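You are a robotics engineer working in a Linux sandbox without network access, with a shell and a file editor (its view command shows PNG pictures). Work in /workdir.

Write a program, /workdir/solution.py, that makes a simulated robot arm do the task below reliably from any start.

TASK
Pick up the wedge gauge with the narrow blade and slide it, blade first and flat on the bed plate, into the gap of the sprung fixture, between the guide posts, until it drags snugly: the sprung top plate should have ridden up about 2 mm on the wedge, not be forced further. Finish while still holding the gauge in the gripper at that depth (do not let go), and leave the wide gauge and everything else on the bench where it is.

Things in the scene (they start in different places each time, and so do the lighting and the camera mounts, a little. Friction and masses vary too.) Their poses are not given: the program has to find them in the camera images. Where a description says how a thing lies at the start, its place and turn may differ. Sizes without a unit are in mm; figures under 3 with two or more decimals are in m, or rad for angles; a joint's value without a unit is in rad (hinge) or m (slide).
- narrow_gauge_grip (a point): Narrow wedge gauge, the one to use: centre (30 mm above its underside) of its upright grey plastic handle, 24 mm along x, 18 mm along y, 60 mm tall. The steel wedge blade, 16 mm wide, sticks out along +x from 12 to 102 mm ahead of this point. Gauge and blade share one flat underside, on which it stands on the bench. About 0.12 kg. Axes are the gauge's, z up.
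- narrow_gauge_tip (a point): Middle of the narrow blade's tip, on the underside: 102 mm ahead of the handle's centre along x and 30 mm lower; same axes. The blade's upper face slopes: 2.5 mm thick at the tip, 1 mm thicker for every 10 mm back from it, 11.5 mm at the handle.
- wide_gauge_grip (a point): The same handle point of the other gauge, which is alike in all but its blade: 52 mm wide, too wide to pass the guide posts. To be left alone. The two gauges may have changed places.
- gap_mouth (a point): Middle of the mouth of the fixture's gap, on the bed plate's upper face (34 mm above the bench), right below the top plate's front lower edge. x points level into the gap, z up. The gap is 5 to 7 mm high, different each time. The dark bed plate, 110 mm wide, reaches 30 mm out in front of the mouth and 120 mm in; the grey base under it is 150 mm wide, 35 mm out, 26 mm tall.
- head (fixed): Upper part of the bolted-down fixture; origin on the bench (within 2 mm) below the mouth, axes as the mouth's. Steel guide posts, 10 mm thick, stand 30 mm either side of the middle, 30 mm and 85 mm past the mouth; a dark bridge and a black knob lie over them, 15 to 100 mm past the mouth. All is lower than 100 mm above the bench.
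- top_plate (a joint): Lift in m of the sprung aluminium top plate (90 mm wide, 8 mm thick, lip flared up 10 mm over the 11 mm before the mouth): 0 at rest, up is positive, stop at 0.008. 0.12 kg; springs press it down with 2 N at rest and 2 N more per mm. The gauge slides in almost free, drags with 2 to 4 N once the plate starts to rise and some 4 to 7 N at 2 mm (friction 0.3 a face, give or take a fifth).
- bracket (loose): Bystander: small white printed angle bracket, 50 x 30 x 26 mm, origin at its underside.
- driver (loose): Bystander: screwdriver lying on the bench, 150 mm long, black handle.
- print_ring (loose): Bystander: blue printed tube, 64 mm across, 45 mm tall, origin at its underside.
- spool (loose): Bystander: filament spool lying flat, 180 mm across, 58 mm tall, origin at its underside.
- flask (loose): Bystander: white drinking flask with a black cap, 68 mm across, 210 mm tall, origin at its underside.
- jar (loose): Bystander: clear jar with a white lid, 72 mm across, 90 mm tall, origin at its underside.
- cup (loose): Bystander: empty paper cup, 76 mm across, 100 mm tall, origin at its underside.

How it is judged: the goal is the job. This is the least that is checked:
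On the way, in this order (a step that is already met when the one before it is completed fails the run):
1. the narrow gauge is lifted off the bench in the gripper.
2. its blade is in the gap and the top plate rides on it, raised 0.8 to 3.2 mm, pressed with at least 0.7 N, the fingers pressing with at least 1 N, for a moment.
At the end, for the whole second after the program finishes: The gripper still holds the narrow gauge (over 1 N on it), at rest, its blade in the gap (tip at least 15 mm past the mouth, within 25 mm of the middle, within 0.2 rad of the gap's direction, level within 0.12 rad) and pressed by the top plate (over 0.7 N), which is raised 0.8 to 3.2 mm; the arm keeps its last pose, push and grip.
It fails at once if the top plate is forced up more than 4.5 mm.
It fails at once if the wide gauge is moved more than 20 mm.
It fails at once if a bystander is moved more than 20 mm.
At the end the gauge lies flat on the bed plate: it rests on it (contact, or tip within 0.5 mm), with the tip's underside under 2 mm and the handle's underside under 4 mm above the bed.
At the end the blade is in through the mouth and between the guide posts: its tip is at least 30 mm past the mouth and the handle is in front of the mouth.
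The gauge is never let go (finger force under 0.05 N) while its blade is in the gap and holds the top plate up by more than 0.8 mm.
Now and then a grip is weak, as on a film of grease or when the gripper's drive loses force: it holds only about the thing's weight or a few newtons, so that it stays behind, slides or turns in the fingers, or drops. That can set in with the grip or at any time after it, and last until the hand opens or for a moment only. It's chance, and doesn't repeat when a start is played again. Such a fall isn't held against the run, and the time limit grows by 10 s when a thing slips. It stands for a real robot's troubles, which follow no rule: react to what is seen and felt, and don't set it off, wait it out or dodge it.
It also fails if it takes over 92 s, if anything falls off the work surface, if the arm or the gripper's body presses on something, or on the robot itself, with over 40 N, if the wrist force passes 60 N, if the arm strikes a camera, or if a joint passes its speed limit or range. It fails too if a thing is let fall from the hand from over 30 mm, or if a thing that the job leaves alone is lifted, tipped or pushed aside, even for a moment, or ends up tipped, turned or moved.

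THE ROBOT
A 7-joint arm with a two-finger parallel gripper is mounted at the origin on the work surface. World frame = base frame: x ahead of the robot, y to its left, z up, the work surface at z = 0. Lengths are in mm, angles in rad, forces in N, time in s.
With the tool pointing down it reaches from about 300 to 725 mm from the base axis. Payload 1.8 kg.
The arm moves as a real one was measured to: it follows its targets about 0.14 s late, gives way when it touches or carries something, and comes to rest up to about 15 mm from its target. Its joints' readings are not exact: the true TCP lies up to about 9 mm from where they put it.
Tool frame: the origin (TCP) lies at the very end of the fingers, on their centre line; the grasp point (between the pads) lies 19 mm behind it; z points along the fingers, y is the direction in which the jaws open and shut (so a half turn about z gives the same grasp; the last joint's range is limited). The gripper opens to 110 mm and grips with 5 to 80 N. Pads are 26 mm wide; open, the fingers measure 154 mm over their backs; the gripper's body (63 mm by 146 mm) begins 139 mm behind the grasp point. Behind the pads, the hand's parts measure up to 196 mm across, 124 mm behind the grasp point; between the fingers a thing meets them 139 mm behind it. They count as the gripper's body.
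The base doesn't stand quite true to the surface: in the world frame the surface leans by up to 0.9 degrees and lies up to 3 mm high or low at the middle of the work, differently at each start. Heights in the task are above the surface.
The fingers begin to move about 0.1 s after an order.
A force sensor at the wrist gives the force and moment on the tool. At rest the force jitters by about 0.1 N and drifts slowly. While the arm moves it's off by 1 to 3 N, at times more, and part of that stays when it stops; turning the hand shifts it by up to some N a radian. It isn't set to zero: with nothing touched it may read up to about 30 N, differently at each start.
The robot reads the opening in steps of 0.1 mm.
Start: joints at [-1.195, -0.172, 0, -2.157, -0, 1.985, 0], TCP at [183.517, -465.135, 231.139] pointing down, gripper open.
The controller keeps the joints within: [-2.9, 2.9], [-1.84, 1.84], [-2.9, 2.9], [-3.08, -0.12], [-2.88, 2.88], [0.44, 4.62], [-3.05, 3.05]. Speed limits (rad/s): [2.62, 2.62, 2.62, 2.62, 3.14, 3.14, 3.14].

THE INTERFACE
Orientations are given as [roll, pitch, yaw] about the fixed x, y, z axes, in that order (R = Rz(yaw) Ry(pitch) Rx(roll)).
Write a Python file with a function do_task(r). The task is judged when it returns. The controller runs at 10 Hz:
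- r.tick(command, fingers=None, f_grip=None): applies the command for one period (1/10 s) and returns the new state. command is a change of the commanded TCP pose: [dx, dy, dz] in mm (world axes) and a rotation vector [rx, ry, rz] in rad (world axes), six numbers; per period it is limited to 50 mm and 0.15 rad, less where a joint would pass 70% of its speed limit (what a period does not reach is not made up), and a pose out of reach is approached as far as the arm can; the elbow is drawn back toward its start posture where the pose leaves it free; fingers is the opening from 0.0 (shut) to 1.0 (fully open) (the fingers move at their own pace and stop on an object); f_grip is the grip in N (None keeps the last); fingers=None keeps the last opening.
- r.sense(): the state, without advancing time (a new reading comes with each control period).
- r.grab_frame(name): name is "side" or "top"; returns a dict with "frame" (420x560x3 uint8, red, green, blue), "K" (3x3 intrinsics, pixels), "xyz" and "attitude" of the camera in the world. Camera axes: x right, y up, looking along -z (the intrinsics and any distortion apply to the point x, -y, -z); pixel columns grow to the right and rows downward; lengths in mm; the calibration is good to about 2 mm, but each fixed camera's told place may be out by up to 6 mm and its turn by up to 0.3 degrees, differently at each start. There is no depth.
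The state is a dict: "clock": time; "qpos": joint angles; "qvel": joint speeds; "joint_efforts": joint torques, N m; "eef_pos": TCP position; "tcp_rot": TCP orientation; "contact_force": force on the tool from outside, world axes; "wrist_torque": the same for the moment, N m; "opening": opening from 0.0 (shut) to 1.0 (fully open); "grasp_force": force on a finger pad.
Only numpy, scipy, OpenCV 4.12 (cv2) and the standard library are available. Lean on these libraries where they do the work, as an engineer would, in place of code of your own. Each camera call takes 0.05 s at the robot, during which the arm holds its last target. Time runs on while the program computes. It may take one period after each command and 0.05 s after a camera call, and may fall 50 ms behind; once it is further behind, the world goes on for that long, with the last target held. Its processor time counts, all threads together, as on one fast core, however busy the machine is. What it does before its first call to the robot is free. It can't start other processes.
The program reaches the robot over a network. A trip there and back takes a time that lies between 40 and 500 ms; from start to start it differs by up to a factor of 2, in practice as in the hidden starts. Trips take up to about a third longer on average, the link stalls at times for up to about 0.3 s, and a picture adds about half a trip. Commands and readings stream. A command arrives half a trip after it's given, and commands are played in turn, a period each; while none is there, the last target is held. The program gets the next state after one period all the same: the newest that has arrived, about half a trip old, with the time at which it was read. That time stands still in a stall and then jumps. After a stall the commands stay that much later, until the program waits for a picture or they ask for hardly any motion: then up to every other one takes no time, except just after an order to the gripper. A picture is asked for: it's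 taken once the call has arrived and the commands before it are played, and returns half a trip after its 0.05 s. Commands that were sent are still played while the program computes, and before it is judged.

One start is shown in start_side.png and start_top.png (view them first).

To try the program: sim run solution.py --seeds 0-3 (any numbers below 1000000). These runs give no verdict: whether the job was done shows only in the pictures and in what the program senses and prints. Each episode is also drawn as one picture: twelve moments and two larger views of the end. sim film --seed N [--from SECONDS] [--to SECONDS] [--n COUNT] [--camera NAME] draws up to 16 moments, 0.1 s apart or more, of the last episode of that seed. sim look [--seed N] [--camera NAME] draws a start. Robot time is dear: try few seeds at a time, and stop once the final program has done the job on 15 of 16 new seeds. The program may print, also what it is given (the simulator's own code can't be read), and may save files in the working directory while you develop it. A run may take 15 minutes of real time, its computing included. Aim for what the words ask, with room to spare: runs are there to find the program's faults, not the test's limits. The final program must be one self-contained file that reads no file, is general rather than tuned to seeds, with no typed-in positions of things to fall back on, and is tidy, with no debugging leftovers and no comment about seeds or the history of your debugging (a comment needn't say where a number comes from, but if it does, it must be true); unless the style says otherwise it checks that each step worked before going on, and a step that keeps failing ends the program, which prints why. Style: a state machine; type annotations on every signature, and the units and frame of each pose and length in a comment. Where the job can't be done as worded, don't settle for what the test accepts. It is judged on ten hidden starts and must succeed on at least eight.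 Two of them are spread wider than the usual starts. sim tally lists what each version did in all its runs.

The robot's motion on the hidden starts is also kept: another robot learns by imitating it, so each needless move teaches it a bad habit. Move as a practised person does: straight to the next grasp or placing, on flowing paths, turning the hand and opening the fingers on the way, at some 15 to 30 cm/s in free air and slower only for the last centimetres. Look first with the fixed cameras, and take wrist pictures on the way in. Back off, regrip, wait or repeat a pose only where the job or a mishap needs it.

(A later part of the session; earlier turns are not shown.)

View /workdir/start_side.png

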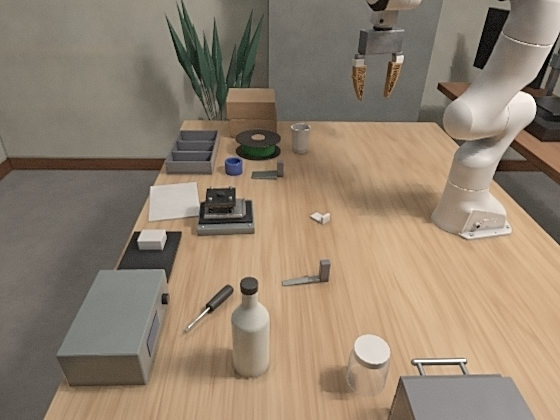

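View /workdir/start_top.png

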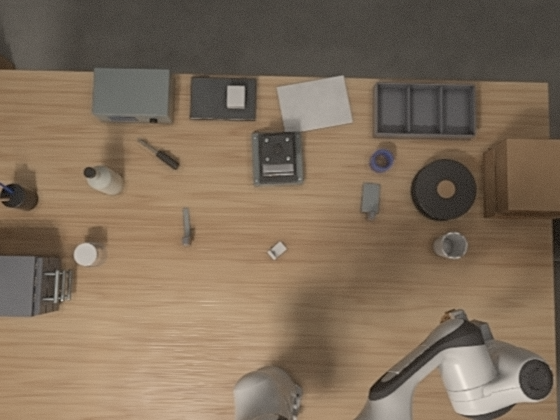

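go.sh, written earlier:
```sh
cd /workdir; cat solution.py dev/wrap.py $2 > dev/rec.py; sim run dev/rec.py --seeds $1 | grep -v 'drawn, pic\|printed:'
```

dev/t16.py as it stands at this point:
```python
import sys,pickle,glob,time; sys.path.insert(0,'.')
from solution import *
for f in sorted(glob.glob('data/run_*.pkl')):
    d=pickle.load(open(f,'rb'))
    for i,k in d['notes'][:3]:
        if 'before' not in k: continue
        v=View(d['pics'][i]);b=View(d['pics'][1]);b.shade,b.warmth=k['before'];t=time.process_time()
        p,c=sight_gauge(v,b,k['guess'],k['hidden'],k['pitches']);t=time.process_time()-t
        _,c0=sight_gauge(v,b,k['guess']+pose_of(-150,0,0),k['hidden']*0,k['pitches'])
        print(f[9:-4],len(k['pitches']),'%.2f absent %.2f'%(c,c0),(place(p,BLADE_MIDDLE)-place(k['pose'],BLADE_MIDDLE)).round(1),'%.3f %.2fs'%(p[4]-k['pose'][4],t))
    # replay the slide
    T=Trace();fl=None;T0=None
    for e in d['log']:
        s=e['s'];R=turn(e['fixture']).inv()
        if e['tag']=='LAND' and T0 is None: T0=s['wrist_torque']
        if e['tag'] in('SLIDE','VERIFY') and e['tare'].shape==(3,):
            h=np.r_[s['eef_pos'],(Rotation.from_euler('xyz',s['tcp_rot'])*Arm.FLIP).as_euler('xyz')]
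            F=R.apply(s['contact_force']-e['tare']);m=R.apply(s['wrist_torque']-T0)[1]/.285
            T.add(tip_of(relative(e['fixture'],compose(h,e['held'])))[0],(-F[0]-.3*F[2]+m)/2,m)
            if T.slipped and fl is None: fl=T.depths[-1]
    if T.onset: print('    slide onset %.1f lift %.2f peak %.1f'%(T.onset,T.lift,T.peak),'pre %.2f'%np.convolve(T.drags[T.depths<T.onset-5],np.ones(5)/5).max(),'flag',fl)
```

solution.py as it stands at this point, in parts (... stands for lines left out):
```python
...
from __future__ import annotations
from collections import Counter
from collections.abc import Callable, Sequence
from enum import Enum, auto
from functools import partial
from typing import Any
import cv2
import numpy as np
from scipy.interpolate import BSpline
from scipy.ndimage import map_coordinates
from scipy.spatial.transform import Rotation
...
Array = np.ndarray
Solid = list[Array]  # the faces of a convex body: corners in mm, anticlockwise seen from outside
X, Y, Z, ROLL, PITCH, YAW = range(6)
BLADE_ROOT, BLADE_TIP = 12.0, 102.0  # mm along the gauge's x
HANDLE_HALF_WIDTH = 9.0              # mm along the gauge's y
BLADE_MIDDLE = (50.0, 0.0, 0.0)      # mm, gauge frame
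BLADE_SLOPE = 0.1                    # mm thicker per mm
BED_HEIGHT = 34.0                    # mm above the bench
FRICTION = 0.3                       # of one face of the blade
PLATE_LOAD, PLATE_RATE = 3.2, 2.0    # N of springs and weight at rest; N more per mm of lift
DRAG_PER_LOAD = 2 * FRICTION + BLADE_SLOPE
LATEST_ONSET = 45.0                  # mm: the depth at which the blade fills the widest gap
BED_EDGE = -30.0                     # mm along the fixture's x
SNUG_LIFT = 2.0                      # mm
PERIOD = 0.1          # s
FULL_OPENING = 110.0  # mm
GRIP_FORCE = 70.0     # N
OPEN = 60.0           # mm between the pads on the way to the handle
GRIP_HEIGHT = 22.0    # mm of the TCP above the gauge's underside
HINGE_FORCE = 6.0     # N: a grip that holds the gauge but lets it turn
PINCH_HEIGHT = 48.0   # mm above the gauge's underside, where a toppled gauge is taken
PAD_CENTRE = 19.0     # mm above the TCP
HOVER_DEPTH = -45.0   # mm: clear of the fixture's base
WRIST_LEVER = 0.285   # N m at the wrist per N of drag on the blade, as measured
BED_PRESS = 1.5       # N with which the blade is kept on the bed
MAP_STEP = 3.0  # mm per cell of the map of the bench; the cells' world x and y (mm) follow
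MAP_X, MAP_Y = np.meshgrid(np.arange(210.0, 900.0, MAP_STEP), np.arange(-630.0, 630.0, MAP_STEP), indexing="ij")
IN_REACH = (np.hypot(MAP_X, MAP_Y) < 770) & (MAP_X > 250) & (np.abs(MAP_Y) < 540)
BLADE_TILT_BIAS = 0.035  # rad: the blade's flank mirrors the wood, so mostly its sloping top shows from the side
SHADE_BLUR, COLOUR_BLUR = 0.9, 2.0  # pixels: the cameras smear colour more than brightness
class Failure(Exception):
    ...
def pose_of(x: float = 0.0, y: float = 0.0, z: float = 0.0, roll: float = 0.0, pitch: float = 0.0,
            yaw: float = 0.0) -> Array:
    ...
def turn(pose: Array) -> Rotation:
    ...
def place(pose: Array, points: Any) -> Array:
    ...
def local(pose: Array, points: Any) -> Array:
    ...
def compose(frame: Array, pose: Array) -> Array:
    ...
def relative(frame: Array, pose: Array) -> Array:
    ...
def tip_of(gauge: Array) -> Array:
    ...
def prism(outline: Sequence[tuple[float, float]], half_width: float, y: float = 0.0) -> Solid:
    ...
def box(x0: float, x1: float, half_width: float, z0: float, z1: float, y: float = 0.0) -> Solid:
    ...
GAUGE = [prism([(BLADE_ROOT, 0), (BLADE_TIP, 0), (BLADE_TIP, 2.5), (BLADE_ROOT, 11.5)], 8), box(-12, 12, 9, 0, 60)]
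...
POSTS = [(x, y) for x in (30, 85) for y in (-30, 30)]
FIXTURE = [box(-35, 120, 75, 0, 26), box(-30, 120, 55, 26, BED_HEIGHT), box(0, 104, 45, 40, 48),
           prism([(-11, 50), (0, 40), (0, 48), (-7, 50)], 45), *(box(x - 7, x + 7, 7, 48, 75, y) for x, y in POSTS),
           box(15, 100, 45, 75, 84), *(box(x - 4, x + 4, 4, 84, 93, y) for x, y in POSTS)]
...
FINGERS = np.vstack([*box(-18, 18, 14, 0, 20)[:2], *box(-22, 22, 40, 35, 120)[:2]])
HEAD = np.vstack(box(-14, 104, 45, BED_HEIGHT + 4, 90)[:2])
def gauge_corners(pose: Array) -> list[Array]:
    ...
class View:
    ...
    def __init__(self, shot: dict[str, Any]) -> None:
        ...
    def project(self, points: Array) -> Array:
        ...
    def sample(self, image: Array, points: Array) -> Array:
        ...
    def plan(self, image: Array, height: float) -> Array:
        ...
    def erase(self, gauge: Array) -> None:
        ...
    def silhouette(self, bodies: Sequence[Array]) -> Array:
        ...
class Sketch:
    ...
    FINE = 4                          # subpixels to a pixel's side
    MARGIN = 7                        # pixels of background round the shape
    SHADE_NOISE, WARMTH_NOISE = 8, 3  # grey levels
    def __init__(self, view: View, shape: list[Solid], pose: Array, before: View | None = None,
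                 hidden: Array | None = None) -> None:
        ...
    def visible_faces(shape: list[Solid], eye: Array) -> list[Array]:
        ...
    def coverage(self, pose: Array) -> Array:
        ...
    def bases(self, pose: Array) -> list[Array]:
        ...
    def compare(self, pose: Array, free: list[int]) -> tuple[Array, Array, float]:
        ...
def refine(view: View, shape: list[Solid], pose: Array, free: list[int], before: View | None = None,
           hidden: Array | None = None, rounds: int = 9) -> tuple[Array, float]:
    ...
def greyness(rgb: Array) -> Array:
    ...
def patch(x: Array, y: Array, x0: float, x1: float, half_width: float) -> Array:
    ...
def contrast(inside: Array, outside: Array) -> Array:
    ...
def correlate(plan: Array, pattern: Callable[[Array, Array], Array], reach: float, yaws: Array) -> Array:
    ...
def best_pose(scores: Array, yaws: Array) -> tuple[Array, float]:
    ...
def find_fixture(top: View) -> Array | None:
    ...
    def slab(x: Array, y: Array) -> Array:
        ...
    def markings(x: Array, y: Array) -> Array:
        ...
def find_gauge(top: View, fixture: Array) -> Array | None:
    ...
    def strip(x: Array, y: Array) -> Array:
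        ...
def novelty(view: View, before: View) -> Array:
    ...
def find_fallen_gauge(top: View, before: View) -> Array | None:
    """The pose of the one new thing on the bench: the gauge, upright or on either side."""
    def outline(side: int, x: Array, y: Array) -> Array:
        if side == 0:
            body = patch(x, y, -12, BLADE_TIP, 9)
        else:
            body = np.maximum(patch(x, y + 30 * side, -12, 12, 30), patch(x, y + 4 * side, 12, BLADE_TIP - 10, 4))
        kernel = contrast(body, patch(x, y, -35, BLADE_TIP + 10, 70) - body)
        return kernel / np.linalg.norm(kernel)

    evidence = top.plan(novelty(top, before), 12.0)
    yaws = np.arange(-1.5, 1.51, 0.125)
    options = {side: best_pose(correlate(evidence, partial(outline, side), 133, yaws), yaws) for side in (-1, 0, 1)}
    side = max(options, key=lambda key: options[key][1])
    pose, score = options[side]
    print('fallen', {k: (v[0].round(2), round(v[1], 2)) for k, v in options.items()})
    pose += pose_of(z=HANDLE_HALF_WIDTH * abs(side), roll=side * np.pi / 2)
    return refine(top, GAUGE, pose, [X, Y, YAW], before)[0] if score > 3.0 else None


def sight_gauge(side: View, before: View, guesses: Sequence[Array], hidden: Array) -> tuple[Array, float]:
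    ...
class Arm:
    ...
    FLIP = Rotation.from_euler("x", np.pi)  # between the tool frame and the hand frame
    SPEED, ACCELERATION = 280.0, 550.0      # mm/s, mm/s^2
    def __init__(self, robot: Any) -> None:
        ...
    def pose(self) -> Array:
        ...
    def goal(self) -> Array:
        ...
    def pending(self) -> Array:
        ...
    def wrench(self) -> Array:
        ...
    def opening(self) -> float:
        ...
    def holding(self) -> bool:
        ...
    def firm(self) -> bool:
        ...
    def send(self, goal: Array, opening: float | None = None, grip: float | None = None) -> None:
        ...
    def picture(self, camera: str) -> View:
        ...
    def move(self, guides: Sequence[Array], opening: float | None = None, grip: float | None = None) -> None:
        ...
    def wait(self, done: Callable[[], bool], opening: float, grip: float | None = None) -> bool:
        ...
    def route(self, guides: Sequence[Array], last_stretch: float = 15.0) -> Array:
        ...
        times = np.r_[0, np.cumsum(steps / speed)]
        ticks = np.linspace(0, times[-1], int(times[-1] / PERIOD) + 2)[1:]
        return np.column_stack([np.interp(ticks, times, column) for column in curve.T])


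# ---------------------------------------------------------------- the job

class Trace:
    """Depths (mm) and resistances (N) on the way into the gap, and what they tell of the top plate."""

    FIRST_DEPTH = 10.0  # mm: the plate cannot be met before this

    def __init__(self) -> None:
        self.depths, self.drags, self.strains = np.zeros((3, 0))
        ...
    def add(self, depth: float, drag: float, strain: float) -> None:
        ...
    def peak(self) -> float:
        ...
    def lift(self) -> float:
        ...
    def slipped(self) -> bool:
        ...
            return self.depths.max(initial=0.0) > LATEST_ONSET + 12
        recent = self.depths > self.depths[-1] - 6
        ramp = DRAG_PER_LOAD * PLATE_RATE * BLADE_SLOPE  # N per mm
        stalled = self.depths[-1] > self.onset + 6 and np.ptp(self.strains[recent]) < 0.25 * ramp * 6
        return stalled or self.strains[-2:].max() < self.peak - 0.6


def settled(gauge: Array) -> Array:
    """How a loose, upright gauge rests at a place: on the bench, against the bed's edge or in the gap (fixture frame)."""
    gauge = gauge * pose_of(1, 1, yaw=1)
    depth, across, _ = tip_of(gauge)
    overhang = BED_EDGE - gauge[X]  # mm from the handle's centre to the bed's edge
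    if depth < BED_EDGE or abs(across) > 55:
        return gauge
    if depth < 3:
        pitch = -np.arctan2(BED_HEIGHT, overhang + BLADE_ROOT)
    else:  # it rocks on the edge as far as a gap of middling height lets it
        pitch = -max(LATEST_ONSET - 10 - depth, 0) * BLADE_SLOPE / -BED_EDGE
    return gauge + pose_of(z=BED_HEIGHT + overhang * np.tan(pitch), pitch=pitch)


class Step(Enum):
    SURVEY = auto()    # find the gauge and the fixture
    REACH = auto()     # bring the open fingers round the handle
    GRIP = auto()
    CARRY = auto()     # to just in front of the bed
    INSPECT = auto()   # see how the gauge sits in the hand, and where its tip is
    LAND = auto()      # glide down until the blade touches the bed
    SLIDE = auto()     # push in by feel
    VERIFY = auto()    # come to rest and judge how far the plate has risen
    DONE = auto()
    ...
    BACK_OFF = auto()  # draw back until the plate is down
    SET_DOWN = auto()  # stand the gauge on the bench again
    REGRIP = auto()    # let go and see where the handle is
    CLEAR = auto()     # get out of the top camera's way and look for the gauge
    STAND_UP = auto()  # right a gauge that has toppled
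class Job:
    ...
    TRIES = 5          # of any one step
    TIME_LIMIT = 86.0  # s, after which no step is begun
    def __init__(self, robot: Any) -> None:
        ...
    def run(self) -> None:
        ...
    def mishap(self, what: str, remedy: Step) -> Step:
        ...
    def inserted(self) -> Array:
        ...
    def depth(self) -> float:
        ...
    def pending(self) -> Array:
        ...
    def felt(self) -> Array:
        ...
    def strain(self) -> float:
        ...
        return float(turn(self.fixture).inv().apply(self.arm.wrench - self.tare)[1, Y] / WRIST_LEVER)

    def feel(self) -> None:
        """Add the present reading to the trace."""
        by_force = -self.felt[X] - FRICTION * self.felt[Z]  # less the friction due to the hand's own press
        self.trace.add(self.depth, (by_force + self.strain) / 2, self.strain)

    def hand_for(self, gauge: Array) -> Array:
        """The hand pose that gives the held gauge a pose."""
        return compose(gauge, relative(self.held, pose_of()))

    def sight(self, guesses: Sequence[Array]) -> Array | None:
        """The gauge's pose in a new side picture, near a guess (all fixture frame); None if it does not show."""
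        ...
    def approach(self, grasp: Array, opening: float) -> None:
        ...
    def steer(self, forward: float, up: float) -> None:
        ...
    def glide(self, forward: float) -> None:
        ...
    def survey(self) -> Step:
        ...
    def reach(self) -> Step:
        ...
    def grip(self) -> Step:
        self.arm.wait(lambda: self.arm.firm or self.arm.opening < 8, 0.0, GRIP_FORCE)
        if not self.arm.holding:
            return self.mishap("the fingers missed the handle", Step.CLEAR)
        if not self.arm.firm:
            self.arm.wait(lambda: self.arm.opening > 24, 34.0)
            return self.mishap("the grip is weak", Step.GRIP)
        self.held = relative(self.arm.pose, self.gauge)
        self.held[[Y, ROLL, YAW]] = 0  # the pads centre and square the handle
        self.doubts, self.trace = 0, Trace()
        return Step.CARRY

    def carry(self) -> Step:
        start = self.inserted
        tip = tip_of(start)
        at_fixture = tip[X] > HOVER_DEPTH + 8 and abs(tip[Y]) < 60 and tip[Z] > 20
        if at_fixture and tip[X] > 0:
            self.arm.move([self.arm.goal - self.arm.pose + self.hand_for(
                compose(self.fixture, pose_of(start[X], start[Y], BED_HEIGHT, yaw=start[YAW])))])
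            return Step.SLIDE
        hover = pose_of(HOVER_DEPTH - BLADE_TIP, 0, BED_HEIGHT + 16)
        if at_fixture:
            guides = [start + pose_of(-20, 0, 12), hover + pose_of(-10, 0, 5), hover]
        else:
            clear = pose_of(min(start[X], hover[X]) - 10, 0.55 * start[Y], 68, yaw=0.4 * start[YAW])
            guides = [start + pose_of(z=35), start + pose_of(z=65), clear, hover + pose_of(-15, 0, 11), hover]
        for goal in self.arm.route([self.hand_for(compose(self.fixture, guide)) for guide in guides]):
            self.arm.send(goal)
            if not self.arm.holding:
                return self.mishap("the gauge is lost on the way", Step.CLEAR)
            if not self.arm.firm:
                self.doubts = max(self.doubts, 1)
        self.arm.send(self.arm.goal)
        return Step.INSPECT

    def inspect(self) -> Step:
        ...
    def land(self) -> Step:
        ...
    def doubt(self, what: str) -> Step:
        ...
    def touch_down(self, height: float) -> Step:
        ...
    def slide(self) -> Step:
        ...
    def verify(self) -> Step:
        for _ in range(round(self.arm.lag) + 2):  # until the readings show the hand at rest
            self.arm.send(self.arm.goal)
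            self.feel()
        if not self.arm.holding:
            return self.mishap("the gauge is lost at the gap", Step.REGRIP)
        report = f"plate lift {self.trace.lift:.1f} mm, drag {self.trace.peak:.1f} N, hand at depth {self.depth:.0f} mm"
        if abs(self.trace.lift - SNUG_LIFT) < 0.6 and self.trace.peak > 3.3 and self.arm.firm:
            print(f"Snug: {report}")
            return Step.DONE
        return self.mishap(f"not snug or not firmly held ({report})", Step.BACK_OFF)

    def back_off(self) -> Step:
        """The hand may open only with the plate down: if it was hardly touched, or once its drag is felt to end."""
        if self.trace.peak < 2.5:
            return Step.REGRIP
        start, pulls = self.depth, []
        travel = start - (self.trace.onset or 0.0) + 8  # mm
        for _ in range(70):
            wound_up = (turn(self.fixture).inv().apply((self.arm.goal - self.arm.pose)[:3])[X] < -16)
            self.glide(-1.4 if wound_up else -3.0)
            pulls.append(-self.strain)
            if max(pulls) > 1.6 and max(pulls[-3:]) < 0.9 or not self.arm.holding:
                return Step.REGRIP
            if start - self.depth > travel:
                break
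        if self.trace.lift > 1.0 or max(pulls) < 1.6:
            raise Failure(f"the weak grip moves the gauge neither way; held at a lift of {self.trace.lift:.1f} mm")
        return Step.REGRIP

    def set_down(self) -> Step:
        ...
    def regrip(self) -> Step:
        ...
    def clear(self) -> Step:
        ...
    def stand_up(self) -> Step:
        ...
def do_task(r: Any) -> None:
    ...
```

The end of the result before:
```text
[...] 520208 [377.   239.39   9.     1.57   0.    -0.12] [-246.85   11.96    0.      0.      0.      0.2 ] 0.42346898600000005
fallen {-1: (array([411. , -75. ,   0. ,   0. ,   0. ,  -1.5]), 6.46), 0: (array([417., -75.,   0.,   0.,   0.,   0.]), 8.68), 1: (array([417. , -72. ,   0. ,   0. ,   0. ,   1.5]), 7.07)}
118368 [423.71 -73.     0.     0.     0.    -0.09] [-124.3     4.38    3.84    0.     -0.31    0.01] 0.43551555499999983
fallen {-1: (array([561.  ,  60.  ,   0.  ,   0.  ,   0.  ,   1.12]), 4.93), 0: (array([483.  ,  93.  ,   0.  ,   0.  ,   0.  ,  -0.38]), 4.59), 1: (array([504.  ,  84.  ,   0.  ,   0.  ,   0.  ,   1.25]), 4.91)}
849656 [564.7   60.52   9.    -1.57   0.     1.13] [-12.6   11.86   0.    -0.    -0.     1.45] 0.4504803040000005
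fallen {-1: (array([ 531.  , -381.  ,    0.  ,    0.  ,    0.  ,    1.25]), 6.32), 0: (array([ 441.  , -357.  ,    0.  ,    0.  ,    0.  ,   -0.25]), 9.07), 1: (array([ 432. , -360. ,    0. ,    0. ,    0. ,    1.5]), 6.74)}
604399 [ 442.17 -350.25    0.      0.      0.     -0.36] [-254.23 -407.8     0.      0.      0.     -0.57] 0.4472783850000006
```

```bash
cd /workdir; python - <<'E'
s=open('solution.py').read()
def rep(a,b):
    global s
    assert s.count(a)==1,a
    s=s.replace(a,b)
def cut(a,b,new):
    global s
    i=s.index(a);j=s.index(b,i);s=s[:i]+new+s[j:]
rep('score > 3.0','score > 5.5')
cut('class Trace:','def settled','''def smoothed(readings: Array) -> Array:
    """Means over five readings running."""
    return np.convolve(readings, np.ones(5) / 5, "valid")


class Trace:
    """What was felt on the way into the gap, and what it tells of the top plate."""

    FIRST_DEPTH = 10.0  # mm: the plate cannot be met before this

    def __init__(self) -> None:
        # Depths in mm; the resistance in N as the wrist's force (drags) and its moment (strains) show it.
        self.depths, self.drags, self.strains = np.zeros((3, 0))
        self.onset: float | None = None  # mm: depth at which the plate began to rise

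    def add(self, depth: float, drag: float, strain: float) -> None:
        """Take in a reading, and fit the step and ramp of the plate's load to the readings so far."""
        if depth < self.FIRST_DEPTH:
            return
        self.depths = np.append(self.depths, depth)
        self.drags = np.append(self.drags, drag)
        self.strains = np.append(self.strains, strain)
        resistance = (self.drags + self.strains) / 2
        resisting = smoothed(resistance) > 1.1
        if len(resistance) < 5 or not resisting.any():
            return
        first = self.depths[resisting.argmax() + 2]
        early = self.depths < first + 10
        onsets = first + np.arange(-4.0, 6.1, 0.5)
        past = self.depths[early] - onsets[:, None]
        loads = PLATE_LOAD * np.clip(past / 3 + 1, 0, 1) + PLATE_RATE * BLADE_SLOPE * np.maximum(past, 0)
        gains = loads @ resistance[early] / ((loads ** 2).sum(axis=1) + 1e-6)
        gains = np.clip(gains, 0.8 * DRAG_PER_LOAD, 1.3 * DRAG_PER_LOAD)
        self.onset = float(onsets[np.abs(resistance[early] - gains[:, None] * loads).sum(axis=1).argmin()])

    @property
    def peak(self) -> float:
        """The greatest resistance so far, N."""
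        return float(self.strains.max(initial=0.0))

    @property
    def lift(self) -> float:
        """The plate's rise (mm): by the hand's travel while the resistance grew, unless it grew too little."""
        if self.onset is None:
            return 0.0
        end = np.argmax(self.strains > self.peak - 0.05)
        slack = self.strains < np.maximum.accumulate(self.strains) - 0.5
        travel = self.depths[end] - self.onset - np.diff(self.depths)[:end] @ slack[1:end + 1]
        first_drags = self.drags[self.depths > self.onset][:4]
        if travel < 0 or len(first_drags) < 4:
            return 0.0
        growth = smoothed(self.drags).max() - first_drags.mean()
        return float(min(travel * BLADE_SLOPE, 0.3 + growth / (0.8 * DRAG_PER_LOAD * PLATE_RATE)))

    @property
    def slipped(self) -> bool:
        """Whether the hand has gone on without the gauge: the resistance fell, stalled or never came."""
        if self.onset is None:
            return self.depths.max(initial=0.0) > LATEST_ONSET + 12
        stretch = 6.0  # mm
        growth = DRAG_PER_LOAD * PLATE_RATE * BLADE_SLOPE * stretch  # N, when all is well
        recent = self.strains[self.depths > self.depths[-1] - stretch]
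        stalled = self.depths[-1] > self.onset + stretch and np.ptp(recent) < growth / 4
        return stalled or self.strains[-2:].max() < self.peak - 0.6


''')
cut('        by_force = -self.felt[X]','    def hand_for','''        drag = -self.felt[X] - FRICTION * self.felt[Z]  # less the friction due to the hand's own press
        self.trace.add(self.depth, drag, self.strain)

''')
rep('or 0.0) + 8','or 0.0) + 5')
rep('if self.trace.lift > 1.0 or max(pulls) < 1.6:','if self.trace.lift > 0.8:')
rep('< 0.6 and self.trace.peak > 3.3 and','< 0.6 and')
rep('''            if not self.arm.firm:
                return self.doubt("the grip gave way over the bed")
''','''            if not self.arm.firm:
                return self.doubt("the grip gave way over the bed")
''')
open('solution.py','w').write(s)
E
cat > dev/t16.py <<'E'
import sys,pickle,glob,time; sys.path.insert(0,'.')
from solution import *
for f in sorted(glob.glob('data/run_*.pkl')):
    d=pickle.load(open(f,'rb'))
    T=Trace();fl=None;T0=None
    for e in d['log']:
        s=e['s'];R=turn(e['fixture']).inv()
        if e['tag']=='LAND' and T0 is None: T0=s['wrist_torque']
        if e['tag'] in('SLIDE','VERIFY'):
            h=np.r_[s['eef_pos'],(Rotation.from_euler('xyz',s['tcp_rot'])*Arm.FLIP).as_euler('xyz')]
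            F=R.apply(s['contact_force']-e['tare'].ravel()[:3]);m=R.apply(s['wrist_torque']-T0)[1]/.285
            T.add(tip_of(relative(e['fixture'],compose(h,e['held'])))[0],-F[0]-.3*F[2],m)
            if T.slipped and fl is None: fl=T.depths[-1]
    if T.onset: print(f[9:-4],'onset %.1f travel %.1f lift %.2f peak %.1f'%(T.onset,T.depths[-1]-T.onset,T.lift,T.peak),'bound %.2f'%(.3+(smoothed(T.drags).max()-T.drags[T.depths>T.onset][:4].mean())/1.12),'flag',fl)
E
python dev/t16.py; bash dev/go.sh 14 dev/f_carry.py; bash dev/go.sh 16 dev/f_land.py;  bash dev/go.sh 11 dev/f_slide.py
```

```text
292207 onset 45.8 travel 17.0 lift 1.70 peak 4.7 bound 1.80 flag None
33665 onset 33.3 travel 16.4 lift 1.64 peak 6.3 bound 2.45 flag None
3501_-21 onset 32.4 travel 19.2 lift 1.92 peak 6.3 bound 2.46 flag None
3607_-262 onset 41.6 travel 18.7 lift 1.87 peak 5.7 bound 2.43 flag None
3623_-14 onset 38.9 travel 19.7 lift 1.97 peak 6.3 bound 2.68 flag None
364887 onset 26.6 travel 17.6 lift 1.76 peak 4.8 bound 2.30 flag None
414100 onset 42.0 travel 13.2 lift 1.32 peak 5.2 bound 1.43 flag None
425677 onset 31.8 travel 16.3 lift 1.63 peak 4.9 bound 1.81 flag None
440140 onset 48.8 travel 18.1 lift 1.81 peak 4.8 bound 1.98 flag None
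526973 onset 30.5 travel 15.6 lift 1.56 peak 6.6 bound 2.05 flag None
665486 onset 42.4 travel 15.8 lift 1.58 peak 5.1 bound 1.78 flag None
749286 onset 38.7 travel 15.7 lift 1.47 peak 4.8 bound 1.64 flag None
764329 onset 40.1 travel 15.4 lift 1.54 peak 4.8 bound 1.70 flag None
7729 onset 36.9 travel 16.0 lift 1.60 peak 5.8 bound 2.15 flag None
82497 onset 28.0 travel 20.4 lift 1.06 peak 4.6 bound 1.06 flag 47.39398805357356
849656 onset 28.1 travel 15.4 lift 1.24 peak 4.1 bound 1.24 flag None
seed 14: ran (72.72 s, 3.43 s of it while the program computed)
  peaks (forces smoothed over 0.04 s; joint_speed as a share of its limit): {'wrist_N': 8.62, 'joint_speed': 0.29}
       FAULT on at 7.5
    8.1 s: the gauge is lost on the way; next CLEAR
    fallen {-1: (array([459.  , -69.  ,   0.  ,   0.  ,   0.  ,   0.25]), 8.76), 0: (array([453.  , -60.  ,   0.  ,   0.  ,   0.  ,   0.12]), 7.15), 1: (array([441. , -57. ,   0. ,   0. ,   0. ,   1.5]), 7.09)}
    12.1 s: the gauge lies on its side; next STAND_UP
    fallen {-1: (array([462.  , -84.  ,   0.  ,   0.  ,   0.  ,   0.38]), 8.76), 0: (array([453.  , -75.  ,   0.  ,   0.  ,   0.  ,   0.25]), 7.33), 1: (array([435. , -66. ,   0. ,   0. ,   0. ,   1.5]), 7.05)}
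    24.6 s: the gauge lies on its side; next STAND_UP
    fallen {-1: (array([ 477. , -141. ,    0. ,    0. ,    0. ,    0.5]), 8.96), 0: (array([ 468.  , -132.  ,    0.  ,    0.  ,    0.  ,    0.38]), 7.71), 1: (array([ 447. , -123. ,    0. ,    0. ,    0. ,    1.5]), 6.98)}
    37.5 s: the gauge lies on its side; next STAND_UP
    fallen {-1: (array([ 498. , -192. ,    0. ,    0. ,    0. ,    0.5]), 9.13), 0: (array([ 489.  , -186.  ,    0.  ,    0.  ,    0.  ,    0.38]), 7.64), 1: (array([ 471. , -174. ,    0. ,    0. ,    0. ,    1.5]), 7.22)}
    50.0 s: the gauge lies on its side; next STAND_UP
    fallen {-1: (array([ 519. , -249. ,    0. ,    0. ,    0. ,    0.5]), 8.92), 0: (array([ 510.  , -243.  ,    0.  ,    0.  ,    0.  ,    0.38]), 7.59), 1: (array([ 489. , -231. ,    0. ,    0. ,    0. ,    1.5]), 6.78)}
    62.2 s: the gauge lies on its side; next STAND_UP
    Stopped: CLEAR was tried 5 times and the job is still not done
    log 895283 lag 6.9 end [-169.89  -208.071   15.929   -0.011   -0.008   -1.334] [ 3.5  1.4 -1.6]
1 run
seed 16: ran (65.28 s, 3.4 s of it while the program computed)
  peaks (forces smoothed over 0.04 s; joint_speed as a share of its limit): {'wrist_N': 9.57, 'joint_speed': 0.33}
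      clarity 0.71 inspect [ -1.5 -13.7   0. ] 0.01 0
       FAULT on at 11.0
    11.5 s: the grip gave way over the bed; next CARRY
    11.7 s: the gauge is lost on the way; next CLEAR
    fallen {-1: (array([411. , -75. ,   0. ,   0. ,   0. ,  -1.5]), 6.44), 0: (array([417., -75.,   0.,   0.,   0.,   0.]), 8.75), 1: (array([414. , -72. ,   0. ,   0. ,   0. ,   1.5]), 7.04)}
    settled [-126.52   -9.53    3.76   -0.     -0.3     0.02]
    19.8 s: the fingers missed the handle; next CLEAR
    fallen {-1: (array([417. , -87. ,   0. ,   0. ,   0. ,  -1.5]), 6.69), 0: (array([420.  , -90.  ,   0.  ,   0.  ,   0.  ,   0.12]), 8.87), 1: (array([420. , -84. ,   0. ,   0. ,   0. ,   1.5]), 6.87)}
    settled [-121.25  -24.81    3.95    0.     -0.32    0.18]
    28.2 s: the fingers missed the handle; next CLEAR
    fallen {-1: (array([ 438., -126.,    0.,    0.,    0.,   -1.]), 7.48), 0: (array([ 444. , -120. ,    0. ,    0. ,    0. ,    0.5]), 6.69), 1: (array([ 447.  , -108.  ,    0.  ,    0.  ,    0.  ,    0.38]), 8.52)}
    32.0 s: the gauge lies on its side; next STAND_UP
    fallen {-1: (array([408.  , -78.  ,   0.  ,   0.  ,   0.  ,  -0.88]), 7.48), 0: (array([411.  , -72.  ,   0.  ,   0.  ,   0.  ,   0.62]), 7.28), 1: (array([414. , -54. ,   0. ,   0. ,   0. ,   0.5]), 9.06)}
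    43.6 s: the gauge lies on its side; next STAND_UP
    fallen {-1: (array([372.  , -24.  ,   0.  ,   0.  ,   0.  ,  -1.12]), 7.54), 0: (array([381. , -21. ,   0. ,   0. ,   0. ,   0.5]), 7.59), 1: (array([381.  ,  -6.  ,   0.  ,   0.  ,   0.  ,   0.38]), 9.15)}
    55.9 s: the gauge lies on its side; next STAND_UP
    Stopped: CLEAR was tried 5 times and the job is still not done
    log 385586 lag 6.7 end [-179.971   60.852   21.569   -0.018   -0.006   -1.072] [-0.5 -0.3  1.4]
1 run
seed 11: ran (41.1 s, 1.68 s of it while the program computed)
  peaks (forces smoothed over 0.04 s; joint_speed as a share of its limit): {'wrist_N': 6.35, 'joint_speed': 0.54}
      clarity 0.54 inspect [  2.3 -13.3   0. ] -0.005 0
    land -1.1
       FAULT on at 14.3
    15.7 s: the grip gives way in the gap; next VERIFY
    16.5 s: not snug or not firmly held (plate lift 0.9 mm, drag 3.9 N, hand at depth 50 mm); next BACK_OFF
      clarity 0.44 regrip [-90.83  -1.92  34.     0.     0.     0.01] [-101.52   -1.68   24.91    0.     -0.09    0.01]
    24.9 s: the fingers missed the handle; next CLEAR
    fallen {-1: (array([531.  ,  66.  ,   0.  ,   0.  ,   0.  ,   1.25]), 6.0), 0: (array([471.  ,  84.  ,   0.  ,   0.  ,   0.  ,  -0.25]), 7.24), 1: (array([471.  ,  81.  ,   0.  ,   0.  ,   0.  ,   1.38]), 5.89)}
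    settled [-96.93  -7.67  27.27  -0.    -0.1    0.05]
    Snug: plate lift 1.9 mm, drag 5.3 N, hand at depth 48 mm
    log 858762 lag 6.0 end [-53.707   0.166  36.442  -0.002   0.015   0.   ] [-5.9  0.2  2.9]
1 run
```

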